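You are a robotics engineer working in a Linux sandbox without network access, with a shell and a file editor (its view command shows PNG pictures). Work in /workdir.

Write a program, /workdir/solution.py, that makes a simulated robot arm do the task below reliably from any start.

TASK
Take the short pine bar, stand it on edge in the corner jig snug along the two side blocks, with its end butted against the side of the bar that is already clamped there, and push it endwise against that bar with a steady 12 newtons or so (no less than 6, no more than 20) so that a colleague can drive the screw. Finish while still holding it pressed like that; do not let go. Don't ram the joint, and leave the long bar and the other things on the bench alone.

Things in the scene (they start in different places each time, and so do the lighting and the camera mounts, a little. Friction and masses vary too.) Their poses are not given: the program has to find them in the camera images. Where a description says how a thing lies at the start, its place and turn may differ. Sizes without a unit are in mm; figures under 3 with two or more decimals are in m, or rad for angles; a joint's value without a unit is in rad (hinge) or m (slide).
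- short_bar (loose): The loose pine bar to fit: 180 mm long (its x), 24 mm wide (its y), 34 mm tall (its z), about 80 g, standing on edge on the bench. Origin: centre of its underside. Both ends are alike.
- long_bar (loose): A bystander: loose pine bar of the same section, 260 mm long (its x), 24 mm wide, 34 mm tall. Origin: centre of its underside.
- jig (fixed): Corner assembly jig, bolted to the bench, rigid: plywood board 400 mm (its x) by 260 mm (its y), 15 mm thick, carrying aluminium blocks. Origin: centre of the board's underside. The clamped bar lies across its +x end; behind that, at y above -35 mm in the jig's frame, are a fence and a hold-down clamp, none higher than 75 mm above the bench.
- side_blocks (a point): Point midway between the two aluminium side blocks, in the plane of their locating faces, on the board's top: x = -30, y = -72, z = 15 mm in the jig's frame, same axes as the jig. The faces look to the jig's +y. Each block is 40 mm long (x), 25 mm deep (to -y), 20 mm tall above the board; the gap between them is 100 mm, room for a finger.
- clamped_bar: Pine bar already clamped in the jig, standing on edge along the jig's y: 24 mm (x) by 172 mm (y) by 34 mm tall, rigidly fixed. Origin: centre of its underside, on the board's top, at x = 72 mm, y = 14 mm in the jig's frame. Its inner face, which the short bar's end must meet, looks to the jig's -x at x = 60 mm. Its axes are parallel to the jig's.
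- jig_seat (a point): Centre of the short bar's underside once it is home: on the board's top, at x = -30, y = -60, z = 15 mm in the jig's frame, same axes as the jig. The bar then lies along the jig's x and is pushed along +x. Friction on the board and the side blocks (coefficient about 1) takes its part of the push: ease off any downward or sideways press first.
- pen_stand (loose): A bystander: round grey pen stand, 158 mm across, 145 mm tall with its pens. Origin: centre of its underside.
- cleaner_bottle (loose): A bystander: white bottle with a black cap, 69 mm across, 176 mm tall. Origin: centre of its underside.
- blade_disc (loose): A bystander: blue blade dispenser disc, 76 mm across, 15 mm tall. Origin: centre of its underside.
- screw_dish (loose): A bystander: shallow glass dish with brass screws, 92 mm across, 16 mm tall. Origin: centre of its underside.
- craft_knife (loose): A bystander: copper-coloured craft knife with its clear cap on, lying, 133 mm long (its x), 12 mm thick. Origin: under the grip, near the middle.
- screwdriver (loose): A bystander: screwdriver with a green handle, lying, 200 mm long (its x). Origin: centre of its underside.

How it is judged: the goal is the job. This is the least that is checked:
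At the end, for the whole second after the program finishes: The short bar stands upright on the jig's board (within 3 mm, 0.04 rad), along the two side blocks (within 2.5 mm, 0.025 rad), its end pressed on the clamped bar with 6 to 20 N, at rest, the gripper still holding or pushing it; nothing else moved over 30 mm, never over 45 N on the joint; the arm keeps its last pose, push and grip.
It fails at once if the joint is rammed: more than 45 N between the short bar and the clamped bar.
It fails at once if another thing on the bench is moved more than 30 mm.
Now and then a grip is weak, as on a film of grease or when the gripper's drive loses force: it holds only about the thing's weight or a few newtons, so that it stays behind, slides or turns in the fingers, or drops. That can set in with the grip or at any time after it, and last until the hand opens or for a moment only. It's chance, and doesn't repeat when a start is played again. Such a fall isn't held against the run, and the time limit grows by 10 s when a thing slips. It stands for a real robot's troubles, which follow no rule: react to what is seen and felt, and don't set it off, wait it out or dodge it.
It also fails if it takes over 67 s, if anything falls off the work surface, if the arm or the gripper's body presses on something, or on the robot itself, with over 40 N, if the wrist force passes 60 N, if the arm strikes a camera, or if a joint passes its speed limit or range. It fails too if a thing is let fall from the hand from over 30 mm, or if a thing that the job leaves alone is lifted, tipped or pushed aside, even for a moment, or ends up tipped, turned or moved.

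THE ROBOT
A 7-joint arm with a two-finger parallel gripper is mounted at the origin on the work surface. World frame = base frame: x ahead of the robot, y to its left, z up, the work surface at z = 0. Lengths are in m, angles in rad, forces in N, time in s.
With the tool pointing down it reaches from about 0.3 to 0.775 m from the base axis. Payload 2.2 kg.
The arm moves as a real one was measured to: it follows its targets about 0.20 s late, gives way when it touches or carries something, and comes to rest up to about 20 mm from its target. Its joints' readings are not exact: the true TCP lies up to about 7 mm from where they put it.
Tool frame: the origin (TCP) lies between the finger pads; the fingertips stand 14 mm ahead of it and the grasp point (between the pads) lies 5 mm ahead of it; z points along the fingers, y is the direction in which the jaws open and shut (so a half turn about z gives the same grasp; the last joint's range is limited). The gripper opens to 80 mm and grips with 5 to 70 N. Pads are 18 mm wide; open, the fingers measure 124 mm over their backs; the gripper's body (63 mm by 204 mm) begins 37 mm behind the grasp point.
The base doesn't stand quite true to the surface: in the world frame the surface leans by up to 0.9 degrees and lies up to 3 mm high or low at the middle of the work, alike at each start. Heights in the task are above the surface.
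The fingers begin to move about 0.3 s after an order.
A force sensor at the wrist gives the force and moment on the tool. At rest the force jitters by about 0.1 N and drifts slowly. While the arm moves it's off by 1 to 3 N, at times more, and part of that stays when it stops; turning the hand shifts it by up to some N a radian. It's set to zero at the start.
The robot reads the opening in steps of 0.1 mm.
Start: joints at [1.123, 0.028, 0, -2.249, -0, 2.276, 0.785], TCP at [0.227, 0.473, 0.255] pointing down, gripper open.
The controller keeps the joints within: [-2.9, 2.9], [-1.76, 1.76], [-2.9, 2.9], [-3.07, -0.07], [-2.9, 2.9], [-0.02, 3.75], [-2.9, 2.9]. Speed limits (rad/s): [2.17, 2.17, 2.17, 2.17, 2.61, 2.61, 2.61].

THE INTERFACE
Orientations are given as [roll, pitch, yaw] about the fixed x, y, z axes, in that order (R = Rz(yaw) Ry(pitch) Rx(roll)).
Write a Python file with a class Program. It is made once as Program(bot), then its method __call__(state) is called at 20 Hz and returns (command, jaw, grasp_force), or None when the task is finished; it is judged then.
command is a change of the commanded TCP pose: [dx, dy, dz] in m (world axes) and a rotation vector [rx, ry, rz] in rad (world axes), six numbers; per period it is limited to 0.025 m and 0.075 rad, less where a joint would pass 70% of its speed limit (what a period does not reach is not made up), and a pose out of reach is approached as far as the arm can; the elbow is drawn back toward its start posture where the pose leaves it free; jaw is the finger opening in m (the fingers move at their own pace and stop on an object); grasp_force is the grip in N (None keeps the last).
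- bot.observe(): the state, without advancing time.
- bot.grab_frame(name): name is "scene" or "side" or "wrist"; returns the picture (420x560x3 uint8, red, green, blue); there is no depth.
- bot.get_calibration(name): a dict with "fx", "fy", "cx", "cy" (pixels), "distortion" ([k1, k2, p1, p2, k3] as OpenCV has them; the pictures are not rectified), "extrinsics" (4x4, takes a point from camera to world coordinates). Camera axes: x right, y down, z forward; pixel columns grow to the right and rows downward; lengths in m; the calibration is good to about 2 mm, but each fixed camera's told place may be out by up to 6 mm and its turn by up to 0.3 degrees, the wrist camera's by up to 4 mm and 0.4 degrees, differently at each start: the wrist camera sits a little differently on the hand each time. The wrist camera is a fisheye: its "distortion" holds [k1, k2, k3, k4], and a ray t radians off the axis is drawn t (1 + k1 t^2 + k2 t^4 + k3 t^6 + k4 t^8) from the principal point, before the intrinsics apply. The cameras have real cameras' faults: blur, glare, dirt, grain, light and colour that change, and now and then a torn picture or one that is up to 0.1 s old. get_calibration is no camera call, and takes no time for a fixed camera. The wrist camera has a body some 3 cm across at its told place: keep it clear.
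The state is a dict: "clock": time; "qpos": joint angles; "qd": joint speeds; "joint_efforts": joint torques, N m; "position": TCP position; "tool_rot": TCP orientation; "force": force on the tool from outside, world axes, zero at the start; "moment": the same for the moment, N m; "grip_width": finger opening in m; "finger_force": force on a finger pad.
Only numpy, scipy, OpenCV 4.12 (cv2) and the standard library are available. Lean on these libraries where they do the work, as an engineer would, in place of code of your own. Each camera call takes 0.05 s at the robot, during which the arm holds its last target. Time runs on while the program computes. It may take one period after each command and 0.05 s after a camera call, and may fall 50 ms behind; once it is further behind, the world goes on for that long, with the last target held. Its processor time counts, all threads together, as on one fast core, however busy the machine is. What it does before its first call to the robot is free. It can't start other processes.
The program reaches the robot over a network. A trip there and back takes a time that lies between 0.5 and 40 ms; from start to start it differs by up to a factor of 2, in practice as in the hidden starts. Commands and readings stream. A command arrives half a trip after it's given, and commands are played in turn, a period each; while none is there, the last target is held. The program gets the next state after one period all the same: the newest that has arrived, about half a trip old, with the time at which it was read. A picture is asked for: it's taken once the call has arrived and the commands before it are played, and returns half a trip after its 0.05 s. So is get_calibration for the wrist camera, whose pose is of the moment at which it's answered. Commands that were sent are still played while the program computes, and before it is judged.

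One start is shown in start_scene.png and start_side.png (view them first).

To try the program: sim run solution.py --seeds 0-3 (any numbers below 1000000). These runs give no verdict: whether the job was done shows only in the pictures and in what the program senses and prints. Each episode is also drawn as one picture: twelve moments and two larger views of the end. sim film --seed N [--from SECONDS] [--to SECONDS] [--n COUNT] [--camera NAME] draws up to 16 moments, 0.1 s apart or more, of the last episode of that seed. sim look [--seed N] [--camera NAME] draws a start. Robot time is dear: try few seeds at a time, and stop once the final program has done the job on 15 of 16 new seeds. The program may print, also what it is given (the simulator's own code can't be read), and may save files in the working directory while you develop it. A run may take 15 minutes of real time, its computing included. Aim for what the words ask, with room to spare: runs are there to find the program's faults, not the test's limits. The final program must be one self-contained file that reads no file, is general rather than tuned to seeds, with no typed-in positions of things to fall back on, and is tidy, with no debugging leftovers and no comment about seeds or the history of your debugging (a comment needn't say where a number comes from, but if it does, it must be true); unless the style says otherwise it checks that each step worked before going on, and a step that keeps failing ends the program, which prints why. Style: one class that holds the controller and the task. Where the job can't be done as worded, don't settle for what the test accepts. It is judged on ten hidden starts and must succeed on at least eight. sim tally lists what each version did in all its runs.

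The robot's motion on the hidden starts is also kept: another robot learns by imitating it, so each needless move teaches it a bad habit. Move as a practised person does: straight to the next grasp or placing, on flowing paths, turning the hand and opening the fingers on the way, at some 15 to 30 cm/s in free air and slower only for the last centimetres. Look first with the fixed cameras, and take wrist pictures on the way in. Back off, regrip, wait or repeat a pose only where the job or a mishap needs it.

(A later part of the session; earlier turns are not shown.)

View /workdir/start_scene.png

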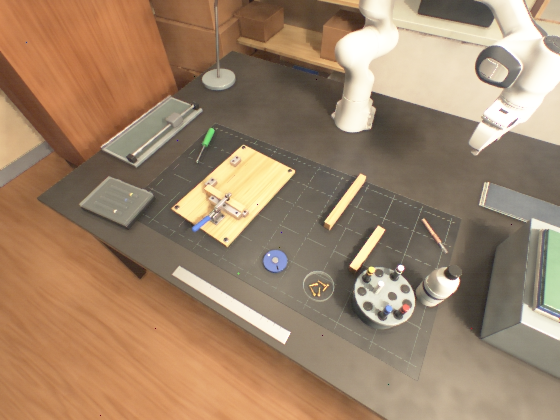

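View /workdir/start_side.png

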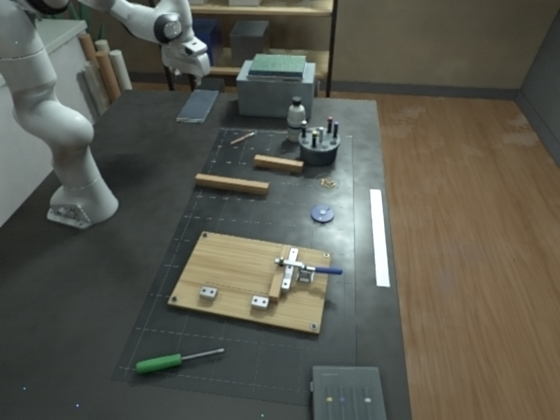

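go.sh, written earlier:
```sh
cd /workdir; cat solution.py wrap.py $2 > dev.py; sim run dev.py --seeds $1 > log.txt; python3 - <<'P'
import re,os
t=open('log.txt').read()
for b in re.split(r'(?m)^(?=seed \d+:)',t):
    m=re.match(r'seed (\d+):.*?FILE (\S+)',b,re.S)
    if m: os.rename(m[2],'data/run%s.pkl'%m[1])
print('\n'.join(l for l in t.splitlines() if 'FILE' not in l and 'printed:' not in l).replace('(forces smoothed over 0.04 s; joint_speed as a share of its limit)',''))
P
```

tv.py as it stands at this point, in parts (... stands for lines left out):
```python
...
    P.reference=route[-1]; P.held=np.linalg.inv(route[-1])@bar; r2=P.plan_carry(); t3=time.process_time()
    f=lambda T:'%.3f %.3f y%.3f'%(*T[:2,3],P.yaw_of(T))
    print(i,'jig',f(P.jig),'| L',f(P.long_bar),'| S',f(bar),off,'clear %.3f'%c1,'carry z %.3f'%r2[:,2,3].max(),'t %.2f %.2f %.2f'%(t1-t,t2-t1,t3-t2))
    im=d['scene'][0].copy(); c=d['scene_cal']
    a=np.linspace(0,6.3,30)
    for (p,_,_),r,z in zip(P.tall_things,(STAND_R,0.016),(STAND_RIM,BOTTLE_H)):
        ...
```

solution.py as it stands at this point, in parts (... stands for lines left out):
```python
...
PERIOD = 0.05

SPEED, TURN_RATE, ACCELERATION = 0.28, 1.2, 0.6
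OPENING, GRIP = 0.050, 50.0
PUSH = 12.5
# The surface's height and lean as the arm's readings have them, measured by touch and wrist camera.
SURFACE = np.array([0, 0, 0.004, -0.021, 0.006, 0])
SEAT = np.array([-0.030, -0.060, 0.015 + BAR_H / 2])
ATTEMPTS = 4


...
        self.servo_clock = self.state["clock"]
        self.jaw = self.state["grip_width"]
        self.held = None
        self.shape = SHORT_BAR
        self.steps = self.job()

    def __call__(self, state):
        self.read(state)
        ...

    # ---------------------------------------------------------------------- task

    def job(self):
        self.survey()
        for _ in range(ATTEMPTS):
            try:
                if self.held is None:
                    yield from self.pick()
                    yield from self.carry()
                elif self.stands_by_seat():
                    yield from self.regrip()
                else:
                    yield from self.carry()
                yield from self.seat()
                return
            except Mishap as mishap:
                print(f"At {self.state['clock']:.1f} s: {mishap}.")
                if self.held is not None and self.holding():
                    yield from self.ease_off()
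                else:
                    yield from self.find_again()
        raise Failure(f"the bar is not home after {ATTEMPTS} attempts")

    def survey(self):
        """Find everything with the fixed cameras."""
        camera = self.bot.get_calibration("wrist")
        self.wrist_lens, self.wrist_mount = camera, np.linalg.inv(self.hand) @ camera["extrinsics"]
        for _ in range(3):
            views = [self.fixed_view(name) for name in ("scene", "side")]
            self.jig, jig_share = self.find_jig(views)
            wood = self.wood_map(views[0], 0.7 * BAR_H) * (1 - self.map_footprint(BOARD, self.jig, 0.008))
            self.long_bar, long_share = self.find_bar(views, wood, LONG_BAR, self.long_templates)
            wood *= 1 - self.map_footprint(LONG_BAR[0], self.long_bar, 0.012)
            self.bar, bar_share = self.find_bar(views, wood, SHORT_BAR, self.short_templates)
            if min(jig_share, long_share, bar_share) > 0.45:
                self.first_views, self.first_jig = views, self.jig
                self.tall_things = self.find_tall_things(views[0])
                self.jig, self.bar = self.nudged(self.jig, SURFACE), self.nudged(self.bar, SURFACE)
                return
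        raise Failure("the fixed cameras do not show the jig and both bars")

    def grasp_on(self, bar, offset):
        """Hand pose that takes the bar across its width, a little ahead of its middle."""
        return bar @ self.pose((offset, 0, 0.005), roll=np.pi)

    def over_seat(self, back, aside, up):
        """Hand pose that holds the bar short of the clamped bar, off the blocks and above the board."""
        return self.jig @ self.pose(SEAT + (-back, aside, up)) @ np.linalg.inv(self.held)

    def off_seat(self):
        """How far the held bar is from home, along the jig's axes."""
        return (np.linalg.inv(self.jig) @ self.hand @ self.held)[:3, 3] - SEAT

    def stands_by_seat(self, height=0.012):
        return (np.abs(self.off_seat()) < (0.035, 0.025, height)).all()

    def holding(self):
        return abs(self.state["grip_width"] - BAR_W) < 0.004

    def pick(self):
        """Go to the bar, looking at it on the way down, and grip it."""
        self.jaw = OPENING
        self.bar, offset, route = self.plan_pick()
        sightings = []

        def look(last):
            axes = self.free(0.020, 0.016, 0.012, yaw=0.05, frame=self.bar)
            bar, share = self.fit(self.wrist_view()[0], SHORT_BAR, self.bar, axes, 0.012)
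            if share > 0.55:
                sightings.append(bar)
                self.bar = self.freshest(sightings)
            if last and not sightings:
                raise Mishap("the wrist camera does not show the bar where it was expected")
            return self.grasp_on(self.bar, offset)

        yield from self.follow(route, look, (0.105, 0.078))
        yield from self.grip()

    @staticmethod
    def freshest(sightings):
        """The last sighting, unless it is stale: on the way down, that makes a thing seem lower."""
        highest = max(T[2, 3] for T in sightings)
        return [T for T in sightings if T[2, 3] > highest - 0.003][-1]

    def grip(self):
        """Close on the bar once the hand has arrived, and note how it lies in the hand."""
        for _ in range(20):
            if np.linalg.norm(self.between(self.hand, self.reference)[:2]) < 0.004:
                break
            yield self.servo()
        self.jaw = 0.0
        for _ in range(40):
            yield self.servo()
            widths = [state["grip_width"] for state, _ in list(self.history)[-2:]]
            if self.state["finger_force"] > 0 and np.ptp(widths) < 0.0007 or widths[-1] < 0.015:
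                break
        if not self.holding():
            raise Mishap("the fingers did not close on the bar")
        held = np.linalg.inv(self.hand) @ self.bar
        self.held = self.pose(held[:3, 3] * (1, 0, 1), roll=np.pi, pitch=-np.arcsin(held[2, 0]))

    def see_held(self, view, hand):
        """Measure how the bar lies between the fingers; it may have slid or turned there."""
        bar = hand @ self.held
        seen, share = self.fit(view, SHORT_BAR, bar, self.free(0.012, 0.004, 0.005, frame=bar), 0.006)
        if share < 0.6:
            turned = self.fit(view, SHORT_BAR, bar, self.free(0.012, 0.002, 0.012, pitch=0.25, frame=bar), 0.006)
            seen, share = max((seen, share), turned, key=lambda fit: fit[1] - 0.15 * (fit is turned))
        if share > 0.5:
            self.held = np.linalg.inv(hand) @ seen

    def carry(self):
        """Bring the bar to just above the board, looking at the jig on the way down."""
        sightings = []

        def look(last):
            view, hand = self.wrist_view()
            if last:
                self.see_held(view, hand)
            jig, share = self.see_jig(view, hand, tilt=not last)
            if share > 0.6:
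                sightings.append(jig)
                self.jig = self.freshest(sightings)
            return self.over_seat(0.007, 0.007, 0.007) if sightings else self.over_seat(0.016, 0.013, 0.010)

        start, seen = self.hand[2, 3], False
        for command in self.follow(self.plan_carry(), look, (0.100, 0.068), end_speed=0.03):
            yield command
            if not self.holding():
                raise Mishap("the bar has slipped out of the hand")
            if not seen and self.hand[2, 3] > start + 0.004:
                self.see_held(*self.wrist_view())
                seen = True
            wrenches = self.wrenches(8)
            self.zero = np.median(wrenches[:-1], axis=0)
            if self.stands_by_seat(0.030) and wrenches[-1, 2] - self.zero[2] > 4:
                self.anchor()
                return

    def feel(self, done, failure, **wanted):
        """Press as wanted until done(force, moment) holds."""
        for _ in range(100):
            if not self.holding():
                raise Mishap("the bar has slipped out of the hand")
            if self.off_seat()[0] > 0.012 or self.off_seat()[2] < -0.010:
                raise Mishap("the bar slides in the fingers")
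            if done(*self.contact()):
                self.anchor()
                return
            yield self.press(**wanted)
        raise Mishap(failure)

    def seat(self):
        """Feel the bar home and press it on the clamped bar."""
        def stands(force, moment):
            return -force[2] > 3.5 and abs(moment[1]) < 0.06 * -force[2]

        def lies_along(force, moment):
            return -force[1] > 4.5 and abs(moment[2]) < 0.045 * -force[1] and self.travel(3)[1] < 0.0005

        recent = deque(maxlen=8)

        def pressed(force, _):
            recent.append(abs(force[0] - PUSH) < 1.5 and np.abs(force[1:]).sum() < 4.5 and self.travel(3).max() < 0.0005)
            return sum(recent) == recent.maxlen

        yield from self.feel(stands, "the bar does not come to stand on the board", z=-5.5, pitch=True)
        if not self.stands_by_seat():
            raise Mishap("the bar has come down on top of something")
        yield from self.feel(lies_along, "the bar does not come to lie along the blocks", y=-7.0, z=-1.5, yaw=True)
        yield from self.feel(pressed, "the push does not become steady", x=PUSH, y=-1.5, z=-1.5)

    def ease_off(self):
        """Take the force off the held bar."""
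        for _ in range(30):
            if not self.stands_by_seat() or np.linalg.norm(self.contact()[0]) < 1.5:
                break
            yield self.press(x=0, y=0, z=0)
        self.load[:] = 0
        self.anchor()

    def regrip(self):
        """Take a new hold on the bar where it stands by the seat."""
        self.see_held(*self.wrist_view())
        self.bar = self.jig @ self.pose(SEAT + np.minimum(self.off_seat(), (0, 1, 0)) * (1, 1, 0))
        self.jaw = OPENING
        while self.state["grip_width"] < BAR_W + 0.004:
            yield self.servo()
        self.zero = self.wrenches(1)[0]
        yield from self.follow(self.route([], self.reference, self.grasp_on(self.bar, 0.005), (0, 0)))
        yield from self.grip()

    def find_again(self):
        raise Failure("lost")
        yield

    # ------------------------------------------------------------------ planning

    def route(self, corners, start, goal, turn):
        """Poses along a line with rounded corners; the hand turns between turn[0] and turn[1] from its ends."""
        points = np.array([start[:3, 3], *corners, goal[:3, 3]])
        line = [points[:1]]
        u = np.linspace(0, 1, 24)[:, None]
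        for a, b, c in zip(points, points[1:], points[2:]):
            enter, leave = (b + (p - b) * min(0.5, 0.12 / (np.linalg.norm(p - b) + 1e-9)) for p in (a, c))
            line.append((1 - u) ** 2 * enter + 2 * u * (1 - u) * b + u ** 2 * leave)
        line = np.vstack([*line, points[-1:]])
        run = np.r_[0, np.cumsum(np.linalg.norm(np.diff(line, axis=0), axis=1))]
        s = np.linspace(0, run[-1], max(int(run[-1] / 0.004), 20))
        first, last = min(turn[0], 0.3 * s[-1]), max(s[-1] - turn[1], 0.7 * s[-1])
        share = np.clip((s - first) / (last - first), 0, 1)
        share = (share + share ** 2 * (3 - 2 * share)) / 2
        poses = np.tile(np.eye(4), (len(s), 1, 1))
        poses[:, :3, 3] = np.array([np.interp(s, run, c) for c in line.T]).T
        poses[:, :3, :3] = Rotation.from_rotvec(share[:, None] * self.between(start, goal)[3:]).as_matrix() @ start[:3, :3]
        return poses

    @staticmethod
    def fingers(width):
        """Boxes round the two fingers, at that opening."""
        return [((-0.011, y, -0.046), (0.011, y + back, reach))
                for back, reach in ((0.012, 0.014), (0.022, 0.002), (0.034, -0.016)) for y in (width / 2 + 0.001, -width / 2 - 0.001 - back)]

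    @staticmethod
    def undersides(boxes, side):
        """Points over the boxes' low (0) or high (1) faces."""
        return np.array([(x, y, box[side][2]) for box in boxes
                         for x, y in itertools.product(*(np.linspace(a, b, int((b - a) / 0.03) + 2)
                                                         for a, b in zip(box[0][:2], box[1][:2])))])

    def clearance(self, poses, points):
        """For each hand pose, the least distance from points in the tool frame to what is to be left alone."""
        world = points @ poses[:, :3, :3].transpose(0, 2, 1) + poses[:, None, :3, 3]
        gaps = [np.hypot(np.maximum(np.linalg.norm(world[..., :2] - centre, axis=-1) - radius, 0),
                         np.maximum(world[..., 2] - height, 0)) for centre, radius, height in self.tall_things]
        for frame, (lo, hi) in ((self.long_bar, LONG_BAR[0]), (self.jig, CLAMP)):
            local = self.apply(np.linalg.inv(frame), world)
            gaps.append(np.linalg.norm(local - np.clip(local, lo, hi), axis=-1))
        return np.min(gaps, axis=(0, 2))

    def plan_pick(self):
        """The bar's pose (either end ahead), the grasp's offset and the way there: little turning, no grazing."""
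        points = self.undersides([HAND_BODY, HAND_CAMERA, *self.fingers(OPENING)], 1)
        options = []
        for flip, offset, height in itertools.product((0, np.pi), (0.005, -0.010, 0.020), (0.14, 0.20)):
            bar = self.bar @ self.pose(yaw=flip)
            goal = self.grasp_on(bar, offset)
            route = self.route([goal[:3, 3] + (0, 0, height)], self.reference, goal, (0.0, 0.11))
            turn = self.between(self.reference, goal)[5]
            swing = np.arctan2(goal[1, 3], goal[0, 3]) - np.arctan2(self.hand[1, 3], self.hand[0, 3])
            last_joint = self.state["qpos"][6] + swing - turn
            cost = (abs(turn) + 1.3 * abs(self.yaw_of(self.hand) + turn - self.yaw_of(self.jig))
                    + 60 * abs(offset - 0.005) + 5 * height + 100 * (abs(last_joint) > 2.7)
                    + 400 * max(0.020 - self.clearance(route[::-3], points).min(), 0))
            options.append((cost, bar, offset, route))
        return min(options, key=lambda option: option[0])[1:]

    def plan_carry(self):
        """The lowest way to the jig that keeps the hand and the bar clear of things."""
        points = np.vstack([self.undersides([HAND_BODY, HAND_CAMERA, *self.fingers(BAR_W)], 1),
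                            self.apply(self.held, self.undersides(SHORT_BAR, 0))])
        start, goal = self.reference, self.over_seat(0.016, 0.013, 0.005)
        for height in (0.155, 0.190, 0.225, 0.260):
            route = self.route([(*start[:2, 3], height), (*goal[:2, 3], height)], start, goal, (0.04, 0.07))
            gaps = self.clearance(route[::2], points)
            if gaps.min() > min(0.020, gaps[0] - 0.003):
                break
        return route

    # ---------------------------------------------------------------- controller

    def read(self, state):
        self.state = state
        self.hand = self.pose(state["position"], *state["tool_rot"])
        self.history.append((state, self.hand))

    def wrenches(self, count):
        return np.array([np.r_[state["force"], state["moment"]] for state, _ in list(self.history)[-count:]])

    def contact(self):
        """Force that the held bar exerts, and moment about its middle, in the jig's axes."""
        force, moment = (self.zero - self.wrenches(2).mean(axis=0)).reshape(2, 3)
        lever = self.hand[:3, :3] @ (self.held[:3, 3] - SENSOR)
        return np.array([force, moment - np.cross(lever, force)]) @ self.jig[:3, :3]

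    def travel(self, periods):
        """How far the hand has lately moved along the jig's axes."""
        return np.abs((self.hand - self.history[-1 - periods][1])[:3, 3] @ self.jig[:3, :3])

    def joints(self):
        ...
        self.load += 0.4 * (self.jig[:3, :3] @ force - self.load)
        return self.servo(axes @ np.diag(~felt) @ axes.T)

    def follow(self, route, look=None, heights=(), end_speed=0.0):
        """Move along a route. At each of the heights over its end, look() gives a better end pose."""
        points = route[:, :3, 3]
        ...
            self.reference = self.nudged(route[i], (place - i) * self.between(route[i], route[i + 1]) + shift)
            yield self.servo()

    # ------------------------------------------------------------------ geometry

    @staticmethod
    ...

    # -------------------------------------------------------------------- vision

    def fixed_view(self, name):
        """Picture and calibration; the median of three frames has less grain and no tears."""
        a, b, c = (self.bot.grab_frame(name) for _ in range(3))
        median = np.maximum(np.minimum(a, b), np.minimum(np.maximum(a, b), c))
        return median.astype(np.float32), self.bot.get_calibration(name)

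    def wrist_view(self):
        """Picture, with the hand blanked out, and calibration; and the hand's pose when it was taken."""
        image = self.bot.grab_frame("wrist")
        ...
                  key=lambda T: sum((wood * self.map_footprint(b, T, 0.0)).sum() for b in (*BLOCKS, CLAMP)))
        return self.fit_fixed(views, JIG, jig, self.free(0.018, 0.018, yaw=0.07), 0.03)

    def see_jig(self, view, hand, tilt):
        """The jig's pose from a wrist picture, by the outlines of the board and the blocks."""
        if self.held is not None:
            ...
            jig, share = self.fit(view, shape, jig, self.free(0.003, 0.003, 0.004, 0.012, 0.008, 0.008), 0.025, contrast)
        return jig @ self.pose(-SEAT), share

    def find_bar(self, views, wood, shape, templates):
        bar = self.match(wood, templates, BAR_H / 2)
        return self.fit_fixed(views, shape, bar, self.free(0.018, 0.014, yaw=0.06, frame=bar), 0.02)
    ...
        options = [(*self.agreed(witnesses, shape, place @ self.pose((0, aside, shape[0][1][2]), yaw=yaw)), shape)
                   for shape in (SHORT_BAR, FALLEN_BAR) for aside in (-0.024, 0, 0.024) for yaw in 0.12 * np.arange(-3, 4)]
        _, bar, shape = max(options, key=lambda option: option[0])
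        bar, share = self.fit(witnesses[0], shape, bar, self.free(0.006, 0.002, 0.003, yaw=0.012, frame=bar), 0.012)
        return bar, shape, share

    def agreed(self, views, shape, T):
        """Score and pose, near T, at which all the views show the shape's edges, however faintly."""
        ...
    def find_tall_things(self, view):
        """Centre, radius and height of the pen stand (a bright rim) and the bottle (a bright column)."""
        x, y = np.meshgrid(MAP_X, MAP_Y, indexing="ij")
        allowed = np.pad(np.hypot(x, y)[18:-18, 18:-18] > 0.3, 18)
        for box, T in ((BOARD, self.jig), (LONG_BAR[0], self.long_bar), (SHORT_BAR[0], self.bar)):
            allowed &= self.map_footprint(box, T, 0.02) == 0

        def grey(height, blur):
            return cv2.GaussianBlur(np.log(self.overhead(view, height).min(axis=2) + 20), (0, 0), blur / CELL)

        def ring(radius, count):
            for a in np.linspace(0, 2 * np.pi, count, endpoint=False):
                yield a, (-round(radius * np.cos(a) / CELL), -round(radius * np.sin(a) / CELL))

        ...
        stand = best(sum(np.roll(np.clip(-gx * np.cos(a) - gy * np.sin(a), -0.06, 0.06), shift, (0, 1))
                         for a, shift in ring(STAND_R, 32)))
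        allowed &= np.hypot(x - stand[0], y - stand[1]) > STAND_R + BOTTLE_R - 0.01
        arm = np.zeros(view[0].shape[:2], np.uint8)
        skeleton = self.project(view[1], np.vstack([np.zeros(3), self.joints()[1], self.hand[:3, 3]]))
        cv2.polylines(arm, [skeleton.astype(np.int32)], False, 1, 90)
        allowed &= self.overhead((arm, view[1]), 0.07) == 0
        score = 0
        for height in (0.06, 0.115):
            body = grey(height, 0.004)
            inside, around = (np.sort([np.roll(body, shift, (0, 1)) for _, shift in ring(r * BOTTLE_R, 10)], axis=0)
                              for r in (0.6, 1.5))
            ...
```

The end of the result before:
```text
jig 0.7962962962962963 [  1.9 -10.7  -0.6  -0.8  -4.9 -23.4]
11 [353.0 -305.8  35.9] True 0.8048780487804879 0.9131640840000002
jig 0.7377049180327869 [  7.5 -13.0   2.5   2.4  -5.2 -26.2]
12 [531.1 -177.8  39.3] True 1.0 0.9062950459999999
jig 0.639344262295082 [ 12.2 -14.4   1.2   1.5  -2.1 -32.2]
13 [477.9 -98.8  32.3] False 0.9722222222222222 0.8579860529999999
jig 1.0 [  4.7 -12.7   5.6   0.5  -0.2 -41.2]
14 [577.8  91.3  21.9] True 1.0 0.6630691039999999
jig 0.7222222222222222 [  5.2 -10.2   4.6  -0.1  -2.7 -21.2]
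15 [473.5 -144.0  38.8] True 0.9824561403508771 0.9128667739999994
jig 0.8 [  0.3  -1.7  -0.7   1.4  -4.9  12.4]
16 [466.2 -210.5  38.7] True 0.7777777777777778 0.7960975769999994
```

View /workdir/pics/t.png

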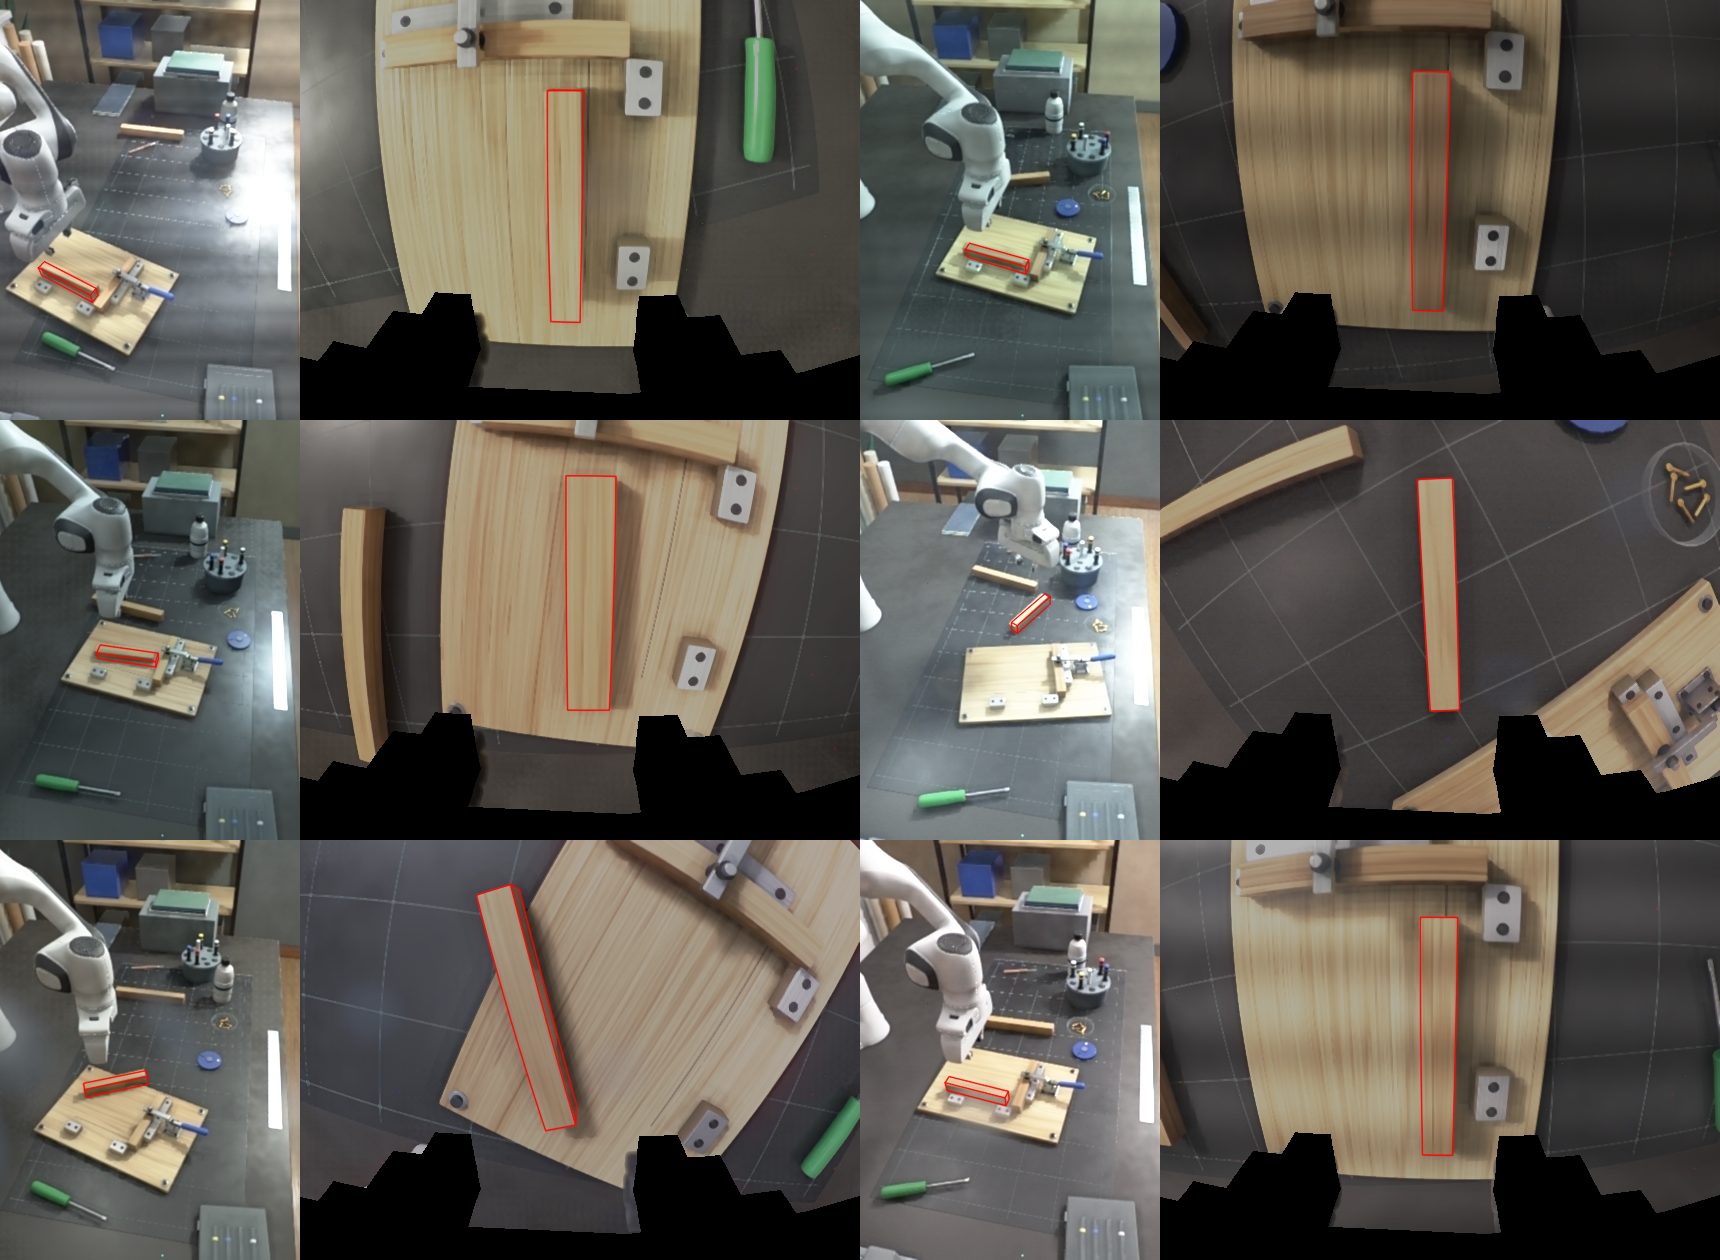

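```bash
cd /workdir; python3 - <<'E'
s=open('solution.py').read()
def rep(a,b):
    global s
    assert s.count(a)==1,(s.count(a),a)
    s=s.replace(a,b)
a=s.index('    def job(self)'); b=s.index('    # ------------------------------------------------------------------ planning')
s=s[:a]+'''    def job(self):
        self.survey()
        steps = [self.pick, self.carry, self.seat]
        for _ in range(ATTEMPTS):
            try:
                for step in steps:
                    yield from step()
                return
            except Mishap as mishap:
                print(f"At {self.state['clock']:.1f} s: {mishap}.")
                steps = self.way_on()
        raise Failure(f"the bar is not home after {ATTEMPTS} attempts")

    def way_on(self):
        """The steps that are left after a mishap."""
        if self.held is None or not self.holding():
            return [self.find_again, self.pick, self.carry, self.seat]
        if self.by_seat():
            return [self.ease_off, self.regrip_by_seat, self.seat]
        if self.just_lifted():
            return [self.put_back, self.carry, self.seat]
        return [self.carry, self.seat]

    def survey(self):
        """Find everything with the fixed cameras."""
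        self.wrist_lens = self.bot.get_calibration("wrist")
        self.wrist_mount = np.linalg.inv(self.hand) @ self.wrist_lens["extrinsics"]
        for _ in range(3):
            views = self.fixed_views()
            jig, jig_share = self.find_jig(views)
            wood = self.wood_map(views[0], 0.7 * BAR_H) * (1 - self.map_footprint(BOARD, jig, 0.008))
            self.long_bar, long_share = self.find_bar(views, wood, LONG_BAR, self.long_templates)
            wood *= 1 - self.map_footprint(LONG_BAR[0], self.long_bar, 0.012)
            bar, bar_share = self.find_bar(views, wood, SHORT_BAR, self.short_templates)
            if min(jig_share, long_share, bar_share) > 0.45:
                self.first_views, self.first_jig = views, jig
                self.jig, self.bar = self.nudged(jig, SURFACE), self.nudged(bar, SURFACE)
                self.tall_things = self.find_tall_things(views[0])
                return
        raise Failure("the fixed cameras do not show the jig and both bars")

    def pick(self):
        """Go to the bar, looking at it on the way down, and grip it."""
        self.jaw = OPENING
        self.bar, offset, route = self.plan_pick()
        sightings = []

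        def look(last):
            spans = (0.008, 0.004, 0.004, 0, 0, 0.02) if self.bar_seen else (0.020, 0.018, 0.012, 0, 0, 0.06)
            bar, share = self.fit(self.wrist_view()[0], self.shape, self.bar, self.free(*spans, self.bar), 0.012)
            if share > 0.6:
                sightings.append(bar)
                # On the way down, a stale picture makes the bar seem lower than it is.
                self.bar = [T for T in sightings if T[2, 3] > sightings[0][2, 3] - 0.003][-1]
            if last and not (sightings or self.bar_seen):
                raise Mishap("the wrist camera does not show the bar where it was expected")
            return self.grasp(offset)

        yield from self.follow(route, look, (0.105, 0.078))
        yield from self.close()
        if self.holding(BAR_H):
            yield from self.stand_up()
        self.take_hold()

    def carry(self):
        """Bring the bar to just above the board, looking at the jig on the way down."""
        route = self.plan_carry()
        heights = [h for h in (0.100, 0.054) if h < route[:, 2, 3].max() - route[-1, 2, 3]]

        def look(last):
            view, hand = self.wrist_view()
            if last:
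                self.see_held(view, hand)
            self.see_jig(view, hand, from_above=not last)
            if last and not self.jig_seen:
                raise Mishap("the wrist camera does not show the jig where it was expected")
            return self.over_seat()

        start, checked = self.hand[2, 3], False
        for command in self.follow(route, look, heights, end_speed=0.03):
            yield command
            if not self.holding():
                raise Mishap("the bar has slipped out of the hand")
            if self.grip_weak() and self.just_lifted():
                raise Mishap("the grip is weak")
            if not checked and self.hand[2, 3] > start + 0.004:
                self.see_held(*self.wrist_view())
                checked = True
            wrenches = self.wrenches(8)
            self.zero = np.median(wrenches[:-1], axis=0)
            descending = checked and self.reference[2, 3] < self.hand[2, 3]
            if descending and self.by_seat(0.025) and wrenches[-1, 2] - self.zero[2] > 4:
                self.anchor()
                return

    def seat(self):
        """Feel the bar home and press it on the clamped bar."""
        calm = deque(maxlen=8)

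        def stands(force, moment):
            return -force[2] > 3.5 and abs(moment[1]) < 0.06 * -force[2]

        def lies_along(force, moment):
            return -force[1] > 4.5 and abs(moment[2]) < 0.045 * -force[1] and self.travel()[1] < 0.0005

        def pressed(force, _):
            calm.append(abs(force[0] - PUSH) < 1.5 and np.abs(force[1:]).sum() < 4.5 and self.travel().max() < 0.0005)
            return sum(calm) == calm.maxlen

        yield from self.feel(stands, "the bar does not come to stand on the board", z=-5.5, pitch=True)
        if not self.by_seat():
            raise Mishap("the bar has come down on top of something")
        yield from self.feel(lies_along, "the bar does not come to lie along the blocks", y=-7.0, z=-1.5, yaw=True)
        yield from self.feel(pressed, "the push does not become steady", x=PUSH, y=-1.5, z=-1.5)
        if self.off_seat()[0] < -0.009 or self.off_seat()[1] > 0.009:
            raise Mishap("the bar has stopped short of the corner")
        print(f"The bar is home, pressed with {self.contact()[0, 0]:.1f} N.")

    def feel(self, done, failure, **wanted):
        """Press as wanted until done(force, moment) holds."""
        for _ in range(round(6 / PERIOD)):
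            along, _, up = self.off_seat()
            if not self.holding():
                raise Mishap("the bar has slipped out of the hand")
            if along > 0.012 or up < -0.012:
                raise Mishap("the bar slides in the fingers")
            if self.grip_weak() and self.by_seat(0.005):
                raise Mishap("the grip is weak")
            if done(*self.contact()):
                self.anchor()
                return
            yield self.press(**wanted)
        raise Mishap(failure)

    def close(self):
        """Close the fingers once the hand has arrived."""
        yield from self.wait(lambda: np.linalg.norm(self.between(self.hand, self.reference)[:2]) < 0.004, 1.0)
        self.jaw = 0.0

        def stopped():
            widths = [state["grip_width"] for state, _ in list(self.history)[-2:]]
            return self.state["finger_force"] > 1 and np.ptp(widths) < 0.0007 or widths[-1] < 0.015

        yield from self.wait(stopped, 1.5)

    def release(self):
        """Open the fingers until they are clear of the bar."""
        width, self.jaw, self.held = self.state["grip_width"], OPENING, None
        yield from self.wait(lambda: self.state["grip_width"] > width + 0.004, 1.5)

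    def take_hold(self):
        """Note how the bar lies between the closed fingers, which centre and square it."""
        if not self.holding():
            raise Mishap("the fingers did not close on the bar")
        self.shape, self.taken_at = SHORT_BAR, self.reference
        held = np.linalg.inv(self.hand) @ self.bar
        self.held = self.pose(held[:3, 3] * (1, 0, 1), roll=np.pi, pitch=-np.arcsin(held[2, 0]))

    # ------------------------------------------------------------------ recovery

    def put_back(self):
        """Set the bar down where it stood and take a new hold."""
        yield from self.follow(self.route([], self.reference, self.taken_at), speed=0.1)
        yield from self.release()
        yield from self.close()
        self.take_hold()

    def ease_off(self):
        """Take the force off the bar."""
        for _ in range(round(1.5 / PERIOD)):
            if np.linalg.norm(self.contact()[0]) < 1.5:
                break
            yield self.press(x=0, y=0, z=0)
        self.anchor()
        self.load[:] = 0

    def regrip_by_seat(self):
        """Take a new hold on the bar where it stands in the jig."""
        self.see_held(*self.wrist_view())
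        along, aside, _ = self.off_seat()
        turn = self.yaw_of(np.linalg.inv(self.jig) @ self.hand)
        self.bar = self.jig @ self.pose(SEAT + (min(along, 0), aside, 0), yaw=turn)
        yield from self.release()
        yield from self.follow(self.route([], self.reference, self.grasp(GRASP_OFFSET)), speed=0.1)
        self.zero = np.median(self.wrenches(4), axis=0)
        yield from self.close()
        self.take_hold()

    def find_again(self):
        """Raise the hand out of the cameras' way and look for the bar below it."""
        self.jaw, self.held = OPENING, None
        self.load[:] = 0
        near = self.hand[:2, 3]
        height = max(self.reference[2, 3], 0.22)
        above = self.pose((*self.reference[:2, 3], height), roll=np.pi, yaw=self.yaw_of(self.reference))
        yield from self.follow(self.route([], self.reference, above))
        yield from self.wait(lambda: self.travel().max() < 0.003, 1.0)
        views = self.fixed_views()
        wrist, hand = self.wrist_view()
        if np.linalg.norm(near - self.jig[:2, 3]) < 0.2:
            self.see_jig(wrist, hand, from_above=True)
        self.bar, self.shape, share = self.find_dropped_bar(views, wrist, near)
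        self.bar_seen = share > 0.6

    def stand_up(self):
        """Roll a bar that lies on its side on to its edge: press on its rim with one fingertip and draw it over."""
        lying = self.hand @ self.pose((np.linalg.inv(self.hand) @ self.bar)[:3, 3] * (1, 0, 0), roll=np.pi)
        lying[2, 3] = self.bar[2, 3] - self.shape[0][1][2] + BAR_W / 2

        def fingertip(side, beyond, up):
            """Hand pose with that finger's inner edge beyond and above the bottom edge that the bar rolls on."""
            place = (0, side * (BAR_H / 2 + beyond - OPENING / 2), up - BAR_W / 2 + FINGER_TIP)
            return lying @ self.pose(place, roll=np.pi)

        points = self.undersides(self.fingers(OPENING), 1)
        side = max((1, -1), key=lambda side: self.clearance(
            np.array([fingertip(side, beyond, 0.010) for beyond in (0.015, 0.035)]), points, JIG[1:]).min())
        yield from self.release()
        over = fingertip(side, -0.007, BAR_W + 0.007)
        yield from self.follow(self.route([self.reference[:3, 3] + (0, 0, 0.026)], self.reference, over), speed=0.08)
        yield from self.wait(lambda: np.linalg.norm(self.between(self.hand, over)[:2]) < 0.0015, 1.0)
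        self.zero = np.median(self.wrenches(4), axis=0)
        while self.contact()[0, 2] > -2.5:
            if self.hand[2, 3] < over[2, 3] - 0.016:
                raise Mishap("the fingertip has missed the fallen bar")
            yield self.press(z=-4.0)
        self.anchor()
        self.load[:] = 0
        lying[2, 3] += self.hand[2, 3] - fingertip(side, -0.007, BAR_W)[2, 3]
        arc = [fingertip(side, 0.025 * np.sin(a), 0.025 * np.cos(a))[:3, 3] for a in (0.1, 0.5, 0.95)]
        yield from self.follow(self.route(arc, self.reference, fingertip(side, 0.036, 0.014)), speed=0.04)
        self.shape, self.bar = SHORT_BAR, lying @ self.pose((0, side * (BAR_H + BAR_W) / 2, (BAR_H - BAR_W) / 2))
        yield from self.follow(self.route([], self.reference, self.grasp(GRASP_OFFSET)), speed=0.04)
        yield from self.close()

    # ------------------------------------------------------------ where things are

    def grasp(self, offset):
        """Hand pose that takes the bar across its width, offset from its middle, fingertips 8 mm off its base."""
        return self.bar @ self.pose((offset, 0, self.shape[0][0][2] + 0.008 + FINGER_TIP), roll=np.pi)

    def over_seat(self):
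        """Hand pose that holds the bar short of the clamped bar, off the blocks and above the board."""
        margins = (-0.007, 0.007, 0.007) if self.jig_seen else (-0.012, 0.004, 0.007)
        return self.jig @ self.pose(SEAT + margins) @ np.linalg.inv(self.held)

    def off_seat(self):
        """How far the held bar is from home, along the jig's axes."""
        return (np.linalg.inv(self.jig) @ self.hand @ self.held)[:3, 3] - SEAT

    def by_seat(self, height=0.012):
        along, aside, up = self.off_seat()
        return abs(along) < 0.03 and abs(aside) < 0.02 and up < height

    def just_lifted(self):
        return np.linalg.norm(self.between(self.taken_at, self.hand)[:3]) < 0.025

    def holding(self, width=BAR_W):
        return abs(self.state["grip_width"] - width) < 0.004

    def grip_weak(self):
        return all(state["finger_force"] < 0.3 * GRIP for state, _ in list(self.history)[-2:])

'''+s[b:]
# planning
rep("def route(self, corners, start, goal, turn):","def route(self, corners, start, goal, turn=(0.0, 0.0)):")
rep("def clearance(self, poses, points):","def clearance(self, poses, points, jig_parts=()):")
rep("for frame, (lo, hi) in ((self.long_bar, LONG_BAR[0]), (self.jig, CLAMP)):","for frame, (lo, hi) in [(self.long_bar, LONG_BAR[0])] + [(self.jig, box) for box in (CLAMP, *jig_parts)]:")
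a=s.index('    def plan_pick'); b=s.index('    # ---------------------------------------------------------------- controller')
s=s[:a]+'''    def plan_pick(self):
        """The bar's pose (either end ahead), the grasp's offset and the way there: little turning, no grazing."""
        points = self.undersides([HAND_BODY, HAND_CAMERA, *self.fingers(OPENING)], 1)
        options = []
        for flip, shift, height in itertools.product((0, np.pi), (0, -0.012, 0.015), (0.14, 0.20)):
            bar = self.bar @ self.pose(yaw=flip)
            goal = bar @ np.linalg.inv(self.bar) @ self.grasp(GRASP_OFFSET + shift)
            route = self.route([goal[:3, 3] + (0, 0, height)], self.reference, goal, (0.0, 0.11))
            turn = self.between(self.reference, goal)[5]
            swing = np.arctan2(goal[1, 3], goal[0, 3]) - np.arctan2(self.hand[1, 3], self.hand[0, 3])
            last_joint = self.state["qpos"][6] + swing - turn
            cost = (abs(turn) + 1.3 * abs(self.yaw_of(self.hand) + turn - self.yaw_of(self.jig))
                    + 60 * abs(shift) + 5 * height + 100 * (abs(last_joint) > 2.7)
                    + 400 * max(0.018 - self.clearance(route[::-3], points, JIG[1:]).min(), 0))
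            options.append((cost, bar, GRASP_OFFSET + shift, route))
        return min(options, key=lambda option: option[0])[1:]

    def plan_carry(self):
        """The way to the seat: a low hop if the bar stands free on the board, else the lowest arch that is clear."""
        points = np.vstack([self.undersides([HAND_BODY, HAND_CAMERA, *self.fingers(BAR_W)], 1),
                            self.apply(self.held, self.undersides(SHORT_BAR, 0))])
        start, goal = self.reference, self.over_seat()

        def arch(height):
            return self.route([(*start[:2, 3], height), (*goal[:2, 3], height)], start, goal, (0.04, 0.07))

        if self.jig_seen and abs(self.off_seat()[2]) < 0.007:
            route = arch(goal[2, 3] + 0.012)
            if self.clearance(route, points, JIG[1:]).min() > 0.003:
                return route
        for height in (0.155, 0.190, 0.225, 0.260):
            route = arch(height)
            gaps = self.clearance(route[::2], points)
            if gaps.min() > min(0.020, gaps[0] - 0.003):
                break
        return route

'''+s[b:]
rep("        lever = self.hand[:3, :3] @ (self.held[:3, 3] - SENSOR)","        lever = self.hand[:3, :3] @ ((np.zeros(3) if self.held is None else self.held[:3, 3]) - SENSOR)")
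rep('"""Force that the held bar exerts, and moment about its middle, in the jig\'s axes."""','"""Force that the hand exerts, and moment about the middle of the held bar, in the jig\'s axes."""')
rep("def travel(self, periods):","def travel(self):"); rep("self.history[-1 - periods]","self.history[-4]")
rep("How far the hand has lately moved","How far the hand has moved in the last three periods,")
a=s.index('    def follow'); b=s.index('    # ------------------------------------------------------------------ geometry')
s=s[:a]+'''    @staticmethod
    def timing(route, speed, end_speed, gently):
        """When to pass each pose of a route: slower in bends, in turns and, if gently, on the last way down."""
        points = route[:, :3, 3]
        steps = np.diff(points, axis=0)
        ds = np.linalg.norm(steps, axis=1).mean() + 1e-9
        turn = Rotation.from_matrix(route[1:, :3, :3] @ route[:-1, :3, :3].transpose(0, 2, 1)).magnitude()
        bend = np.linalg.norm(np.gradient(steps, axis=0), axis=1) / ds ** 2
        limit = np.minimum(np.minimum(speed, TURN_RATE * ds / (turn + 1e-9)), np.sqrt(ACCELERATION / (bend + 1e-9)))
        if gently:
            left = ds * np.arange(len(turn))[::-1]
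            limit = np.minimum(limit, 0.04 + 1.4 * left + 2 * np.linalg.norm(points[1:, :2] - points[-1, :2], axis=1))
        limit = np.r_[0, limit[:-1], end_speed]
        apart = np.abs(np.subtract.outer(np.arange(len(limit)), np.arange(len(limit)))) * ds
        speeds = np.sqrt((limit ** 2 + 2 * ACCELERATION * apart).min(axis=1))
        return np.r_[0, np.cumsum(2 * ds / (speeds[1:] + speeds[:-1]))]

    def follow(self, route, look=None, heights=(), speed=SPEED, end_speed=0.0):
        """Move along a route. Coming down through each of the heights over its end, look(last) corrects that end."""
        times = self.timing(route, speed, end_speed, gently=look is not None)
        summit = times[route[:, 2, 3].argmax()] + 2 * LAG
        heights, correction, shift = list(heights), np.zeros(6), np.zeros(6)
        for t in np.arange(PERIOD, times[-1] + PERIOD, PERIOD):
            if look and t > 0.6 and np.linalg.norm(self.wrenches(2)[:, :3], axis=1).min() > 10:
                raise Mishap("the hand has run into something")
            offset = self.hand[:3, 3] - route[-1, :3, 3]
            if heights and t > summit and offset[2] < heights[0] and np.hypot(*offset[:2]) < 0.05:
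                heights.pop(0)
                correction = self.between(route[-1], look(not heights))
            shift += 0.35 * (correction - shift)
            place = np.interp(t, times, np.arange(len(times)))
            i = min(int(place), len(route) - 2)
            self.reference = self.nudged(route[i], (place - i) * self.between(route[i], route[i + 1]) + shift)
            yield self.servo()

    def wait(self, done, seconds):
        """Hold the reference until done() or the time is up; what follows checks the outcome."""
        for _ in range(round(seconds / PERIOD)):
            if done():
                return
            yield self.servo()

'''+s[b:]
a=s.index('    def fixed_view'); b=s.index('    def wrist_view')
s=s[:a]+'''    def fixed_views(self):
        """Picture and calibration of each fixed camera; the median of three frames has less grain and no tears."""
        views = []
        for name in ("scene", "side"):
            a, b, c = (self.bot.grab_frame(name) for _ in range(3))
            median = np.maximum(np.minimum(a, b), np.minimum(np.maximum(a, b), c))
            views.append((median.astype(np.float32), self.bot.get_calibration(name)))
        return views

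'''+s[b:]
a=s.index('    def see_jig'); b=s.index('    def find_bar(')
s=s[:a]+'''    def see_jig(self, view, hand, from_above):
        """Correct the jig's pose by the outlines of its board and blocks; its tilt shows only from well above."""
        if self.held is not None:
            view = self.blanked(view, hand @ self.held, np.array(SHORT_BAR) + [[-0.0015], [0.0015]])
        # Turns are taken about the seat, so that they leave it in place.
        shape, jig = np.array([BOARD, *BLOCKS]) - SEAT, self.jig @ self.pose(SEAT)
        contrast = [(0.5, 1), (-1, 0), (-1, 0)]
        axes = self.free(0.020, 0.025, 0.008 if from_above else 0.003, yaw=0.04)
        jig, share = self.fit(view, shape, jig, axes, 0.025, contrast)
        if from_above:
            jig, share = self.fit(view, shape, jig, self.free(0.003, 0.003, 0.004, 0.012, 0.008, 0.008), 0.025, contrast)
        if share > 0.5:
            self.jig, self.jig_seen = jig @ self.pose(-SEAT), True

    def see_held(self, view, hand):
        """Measure how the bar lies between the fingers; it may have slid or turned there."""
        bar = hand @ self.held
        seen, share = self.fit(view, SHORT_BAR, bar, self.free(0.012, 0.004, 0.005, frame=bar), 0.006)
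        if share < 0.6:
            axes = self.free(0.012, 0.002, 0.012, pitch=0.25, frame=bar)
            turned, _ = self.fit(view, SHORT_BAR, bar, axes, 0.006)
            turned, turned_share = self.fit(view, SHORT_BAR, turned, 0.6 * axes, 0.006)
            if turned_share > share + 0.2:
                seen, share = turned, turned_share
        if share > 0.5:
            self.held = np.linalg.inv(hand) @ seen

'''+s[b:]
rep('''        bar, share = self.fit(witnesses[0], shape, bar, self.free(0.006, 0.002, 0.003, yaw=0.012, frame=bar), 0.012)
        return bar, shape, share
''','''        bar, share = self.fit(witnesses[0], shape, bar, self.free(0.008, 0.004, 0.003, yaw=0.02, frame=bar), 0.012)
        if share < 0.7:
            # One end may have come to rest on something.
            axes = self.free(0.010, 0.006, 0.015, pitch=0.2, yaw=0.03, frame=bar)
            leaning, leaning_share = self.fit(witnesses[0], shape, bar, axes, 0.012)
            if leaning_share > share + 0.2:
                bar, share = leaning, leaning_share
        return bar, shape, share
''')
rep("        self.shape = SHORT_BAR\n        self.steps","        self.shape = SHORT_BAR\n        self.jig_seen = self.bar_seen = False\n        self.steps")
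rep("SENSOR = ","FINGER_TIP = 0.014\nSENSOR = ")
rep("OPENING, GRIP = 0.050, 50.0","OPENING, GRIP = 0.050, 50.0\nGRASP_OFFSET = 0.005")
rep("ATTEMPTS = 4","ATTEMPTS = 5")
rep("((0.012, 0.014), ","((0.012, FINGER_TIP), ")
# bottle
a=s.index("        allowed = np.pad("); b=s.index("        def grey(")
s=s[:a]+'''        allowed = np.pad(np.hypot(x, y)[18:-18, 18:-18] > 0.3, 18)
        known = np.zeros(view[0].shape[:2], np.float32)
        arm = self.project(view[1], np.vstack([np.zeros(3), self.joints()[1], self.hand[:3, 3]]))
        known = cv2.polylines(known, [arm.astype(np.int32)], False, np.nan, 90), view[1]
        for T, boxes in ((self.jig, [BOARD]), (self.long_bar, LONG_BAR), (self.bar, SHORT_BAR)):
            known = self.blanked(known, T, np.array(boxes) + [[-0.008], [0.008]])
        allowed &= np.isfinite(self.overhead(known, STAND_RIM))

'''+s[b:]
a=s.index("        arm = np.zeros(view[0]"); b=s.index("        score = 0\n        for height in (0.06")
s=s[:a]+s[b:]
open('solution.py','w').write(s)
E
sed -i "s/    im=d\['scene'\]\[0\].copy()/    print('     bottle',P.tall_things[1][0]); im=d['scene'][0].copy()/" tv.py; python3 tv.py | paste - -
cat > drop2.py <<'E'

Base2=Program
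class Program(Base2):
    def __call__(s,st):
        if s.held is not None and not hasattr(s,'dropped'):
            k=int(s.jig[0,3]*1e4)%3 if not hasattr(s,'k') else s.k; s.k=k
            if np.linalg.norm(s.off_seat()[:2])<(0.42,0.25,0.15)[k] and s.hand[2,3]>0.09: s.dropped=1; s.jaw=0.03; print('drop',k,st['clock'])
        return Base2.__call__(s,st)
    def find_dropped_bar(s,views,wrist,near):
        r=Base2.find_dropped_bar(s,views,wrist,near); print('found',r[0][:3,3].round(3),'standing' if r[1] is SHORT_BAR else 'fallen',round(r[2],2))
        s.extra=dict(first=s.first_views,now=views,wrist=(wrist,s.hand),at=s.pose((*near,0)),jig=s.jig,long=s.long_bar); return r
E
bash go.sh 12,13,15 drop2.py
```

View /workdir/pics/t.png

```text
0 jig 0.457 -0.263 y-0.293 | L 0.532 0.191 y-0.577 | S 0.441 0.413 y1.834 -0.007 clear 0.006 carry z 0.155 t 0.81 0.02 0.01	     bottle [ 0.816 -0.552]
1 jig 0.567 -0.093 y0.268 | L 0.486 0.132 y0.021 | S 0.420 0.360 y0.268 0.005 clear 0.116 carry z 0.155 t 0.83 0.02 0.00	     bottle [0.776 0.344]
2 jig 0.448 -0.324 y-0.239 | L 0.544 0.157 y-0.547 | S 0.421 0.315 y1.213 0.005 clear 0.050 carry z 0.155 t 0.79 0.02 0.01	     bottle [0.636 0.484]
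3 jig 0.503 -0.231 y0.047 | L 0.423 0.109 y-0.307 | S 0.578 0.187 y1.855 0.005 clear 0.024 carry z 0.155 t 0.83 0.03 0.01	     bottle [0.644 0.484]
4 jig 0.600 -0.122 y-0.248 | L 0.636 0.105 y-0.196 | S 0.454 0.223 y1.156 0.005 clear 0.033 carry z 0.155 t 0.82 0.03 0.01	     bottle [0.616 0.504]
5 jig 0.521 -0.113 y-0.125 | L 0.453 0.311 y-0.128 | S 0.465 0.148 y1.255 0.005 clear 0.073 carry z 0.155 t 0.82 0.03 0.00	     bottle [0.708 0.348]
6 jig 0.446 -0.168 y-0.075 | L 0.488 0.332 y0.288 | S 0.499 0.223 y-0.263 0.005 clear 0.022 carry z 0.155 t 0.73 0.02 0.00	     bottle [ 0.828 -0.552]
7 jig 0.458 -0.185 y-0.166 | L 0.499 0.151 y-0.068 | S 0.384 0.311 y0.498 0.005 clear 0.048 carry z 0.155 t 0.83 0.03 0.00	     bottle [0.74  0.372]
8 jig 0.550 -0.138 y0.171 | L 0.445 0.267 y-0.352 | S 0.540 0.097 y-0.334 0.005 clear 0.025 carry z 0.155 t 0.84 0.03 0.01	     bottle [ 0.832 -0.548]
9 jig 0.519 -0.164 y0.168 | L 0.442 0.307 y-0.493 | S 0.550 0.116 y1.346 0.005 clear 0.057 carry z 0.155 t 0.78 0.03 0.01	     bottle [0.768 0.372]
10 jig 0.565 -0.190 y-0.213 | L 0.536 0.172 y-0.000 | S 0.455 0.312 y0.787 0.005 clear 0.046 carry z 0.155 t 0.77 0.02 0.01	     bottle [ 0.828 -0.544]
11 jig 0.411 -0.283 y-0.280 | L 0.393 0.455 y0.001 | S 0.570 0.215 y-1.149 0.02 clear 0.026 carry z 0.155 t 0.74 0.03 0.00	     bottle [0.68 0.54]
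12 jig 0.591 -0.144 y-0.192 | L 0.515 0.172 y0.252 | S 0.592 0.370 y0.441 0.005 clear 0.024 carry z 0.190 t 0.73 0.03 0.01	     bottle [0.652 0.52 ]
13 jig 0.523 -0.105 y-0.144 | L 0.418 0.125 y-0.191 | S 0.476 0.250 y1.034 0.005 clear 0.068 carry z 0.155 t 0.72 0.03 0.01	     bottle [0.636 0.512]
14 jig 0.631 -0.167 y0.217 | L 0.445 0.269 y-0.258 | S 0.562 0.100 y1.119 0.005 clear 0.066 carry z 0.155 t 0.76 0.03 0.00	     bottle [0.684 0.508]
15 jig 0.517 -0.245 y-0.276 | L 0.476 0.306 y-0.017 | S 0.480 0.025 y1.490 0.005 clear 0.164 carry z 0.155 t 0.71 0.03 0.01	     bottle [0.752 0.364]
seed 12: ran (22.89 s, 1.51 s of it while the program computed)
  peaks : {'wrist_N': 10.62, 'joint_speed': 0.54}
    drop 2 6.9667
    At 7.4 s: the bar has slipped out of the hand.
    found [ 0.448 -0.078  0.037] standing 0.3
    At 11.0 s: the wrist camera does not show the bar where it was expected.
    found [ 0.534 -0.176  0.045] standing 0.69
    At 17.2 s: the bar has come down on top of something.
    At 19.3 s: the bar has come down on top of something.
    At 21.5 s: the bar has come down on top of something.
    Stopped: the bar is not home after 5 attempts
    end F,M [ 1.7 -0.  -6.9] [ -0.9 -23.1  -0.2] bar-seat [-8.   6.1 18.4 -0.1  2.4 -4.9]
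seed 13: ran (22.87 s, 1.09 s of it while the program computed)
  peaks : {'wrist_N': 7.65, 'joint_speed': 0.24}
    drop 1 5.85
    At 6.2 s: the bar has slipped out of the hand.
    found [ 0.482 -0.071  0.035] standing 0.95
    At 11.9 s: the bar has come down on top of something.
    At 15.2 s: the bar has come down on top of something.
    At 19.2 s: the bar has come down on top of something.
    At 21.4 s: the bar has come down on top of something.
    Stopped: the bar is not home after 5 attempts
    end F,M [ 1.5  0.5 -7.1] [-17.9 -64.1   2.7] bar-seat [-10.8   6.8  14.8  -3.2  11.9   5.9]
seed 15: ran (52.47 s, 2.4 s of it while the program computed)
  peaks : {'wrist_N': 12.47, 'joint_speed': 0.36}
    drop 1 6.1417
    At 6.5 s: the bar has slipped out of the hand.
    found [ 0.49  -0.204  0.035] fallen 1.0
    At 15.0 s: the fingers did not close on the bar.
    found [ 0.486 -0.173  0.034] fallen 1.0
    At 24.1 s: the fingers did not close on the bar.
    found [ 0.485 -0.143  0.034] fallen 1.0
    At 33.7 s: the fingers did not close on the bar.
    found [ 0.482 -0.113  0.033] fallen 1.0
    The bar is home, pressed with 12.1 N.
    end F,M [12.1 -0.9 -1.4] [-9.5 12.8  4.8] bar-seat [  0.4   0.3  -1.6   0.7 -81.2  23.8]
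seed 12 drawn, picture: /workdir/pics/film_39_12.png
seed 13 drawn, picture: /workdir/pics/film_39_13.png
seed 15 drawn, picture: /workdir/pics/film_39_15.png
3 run
```

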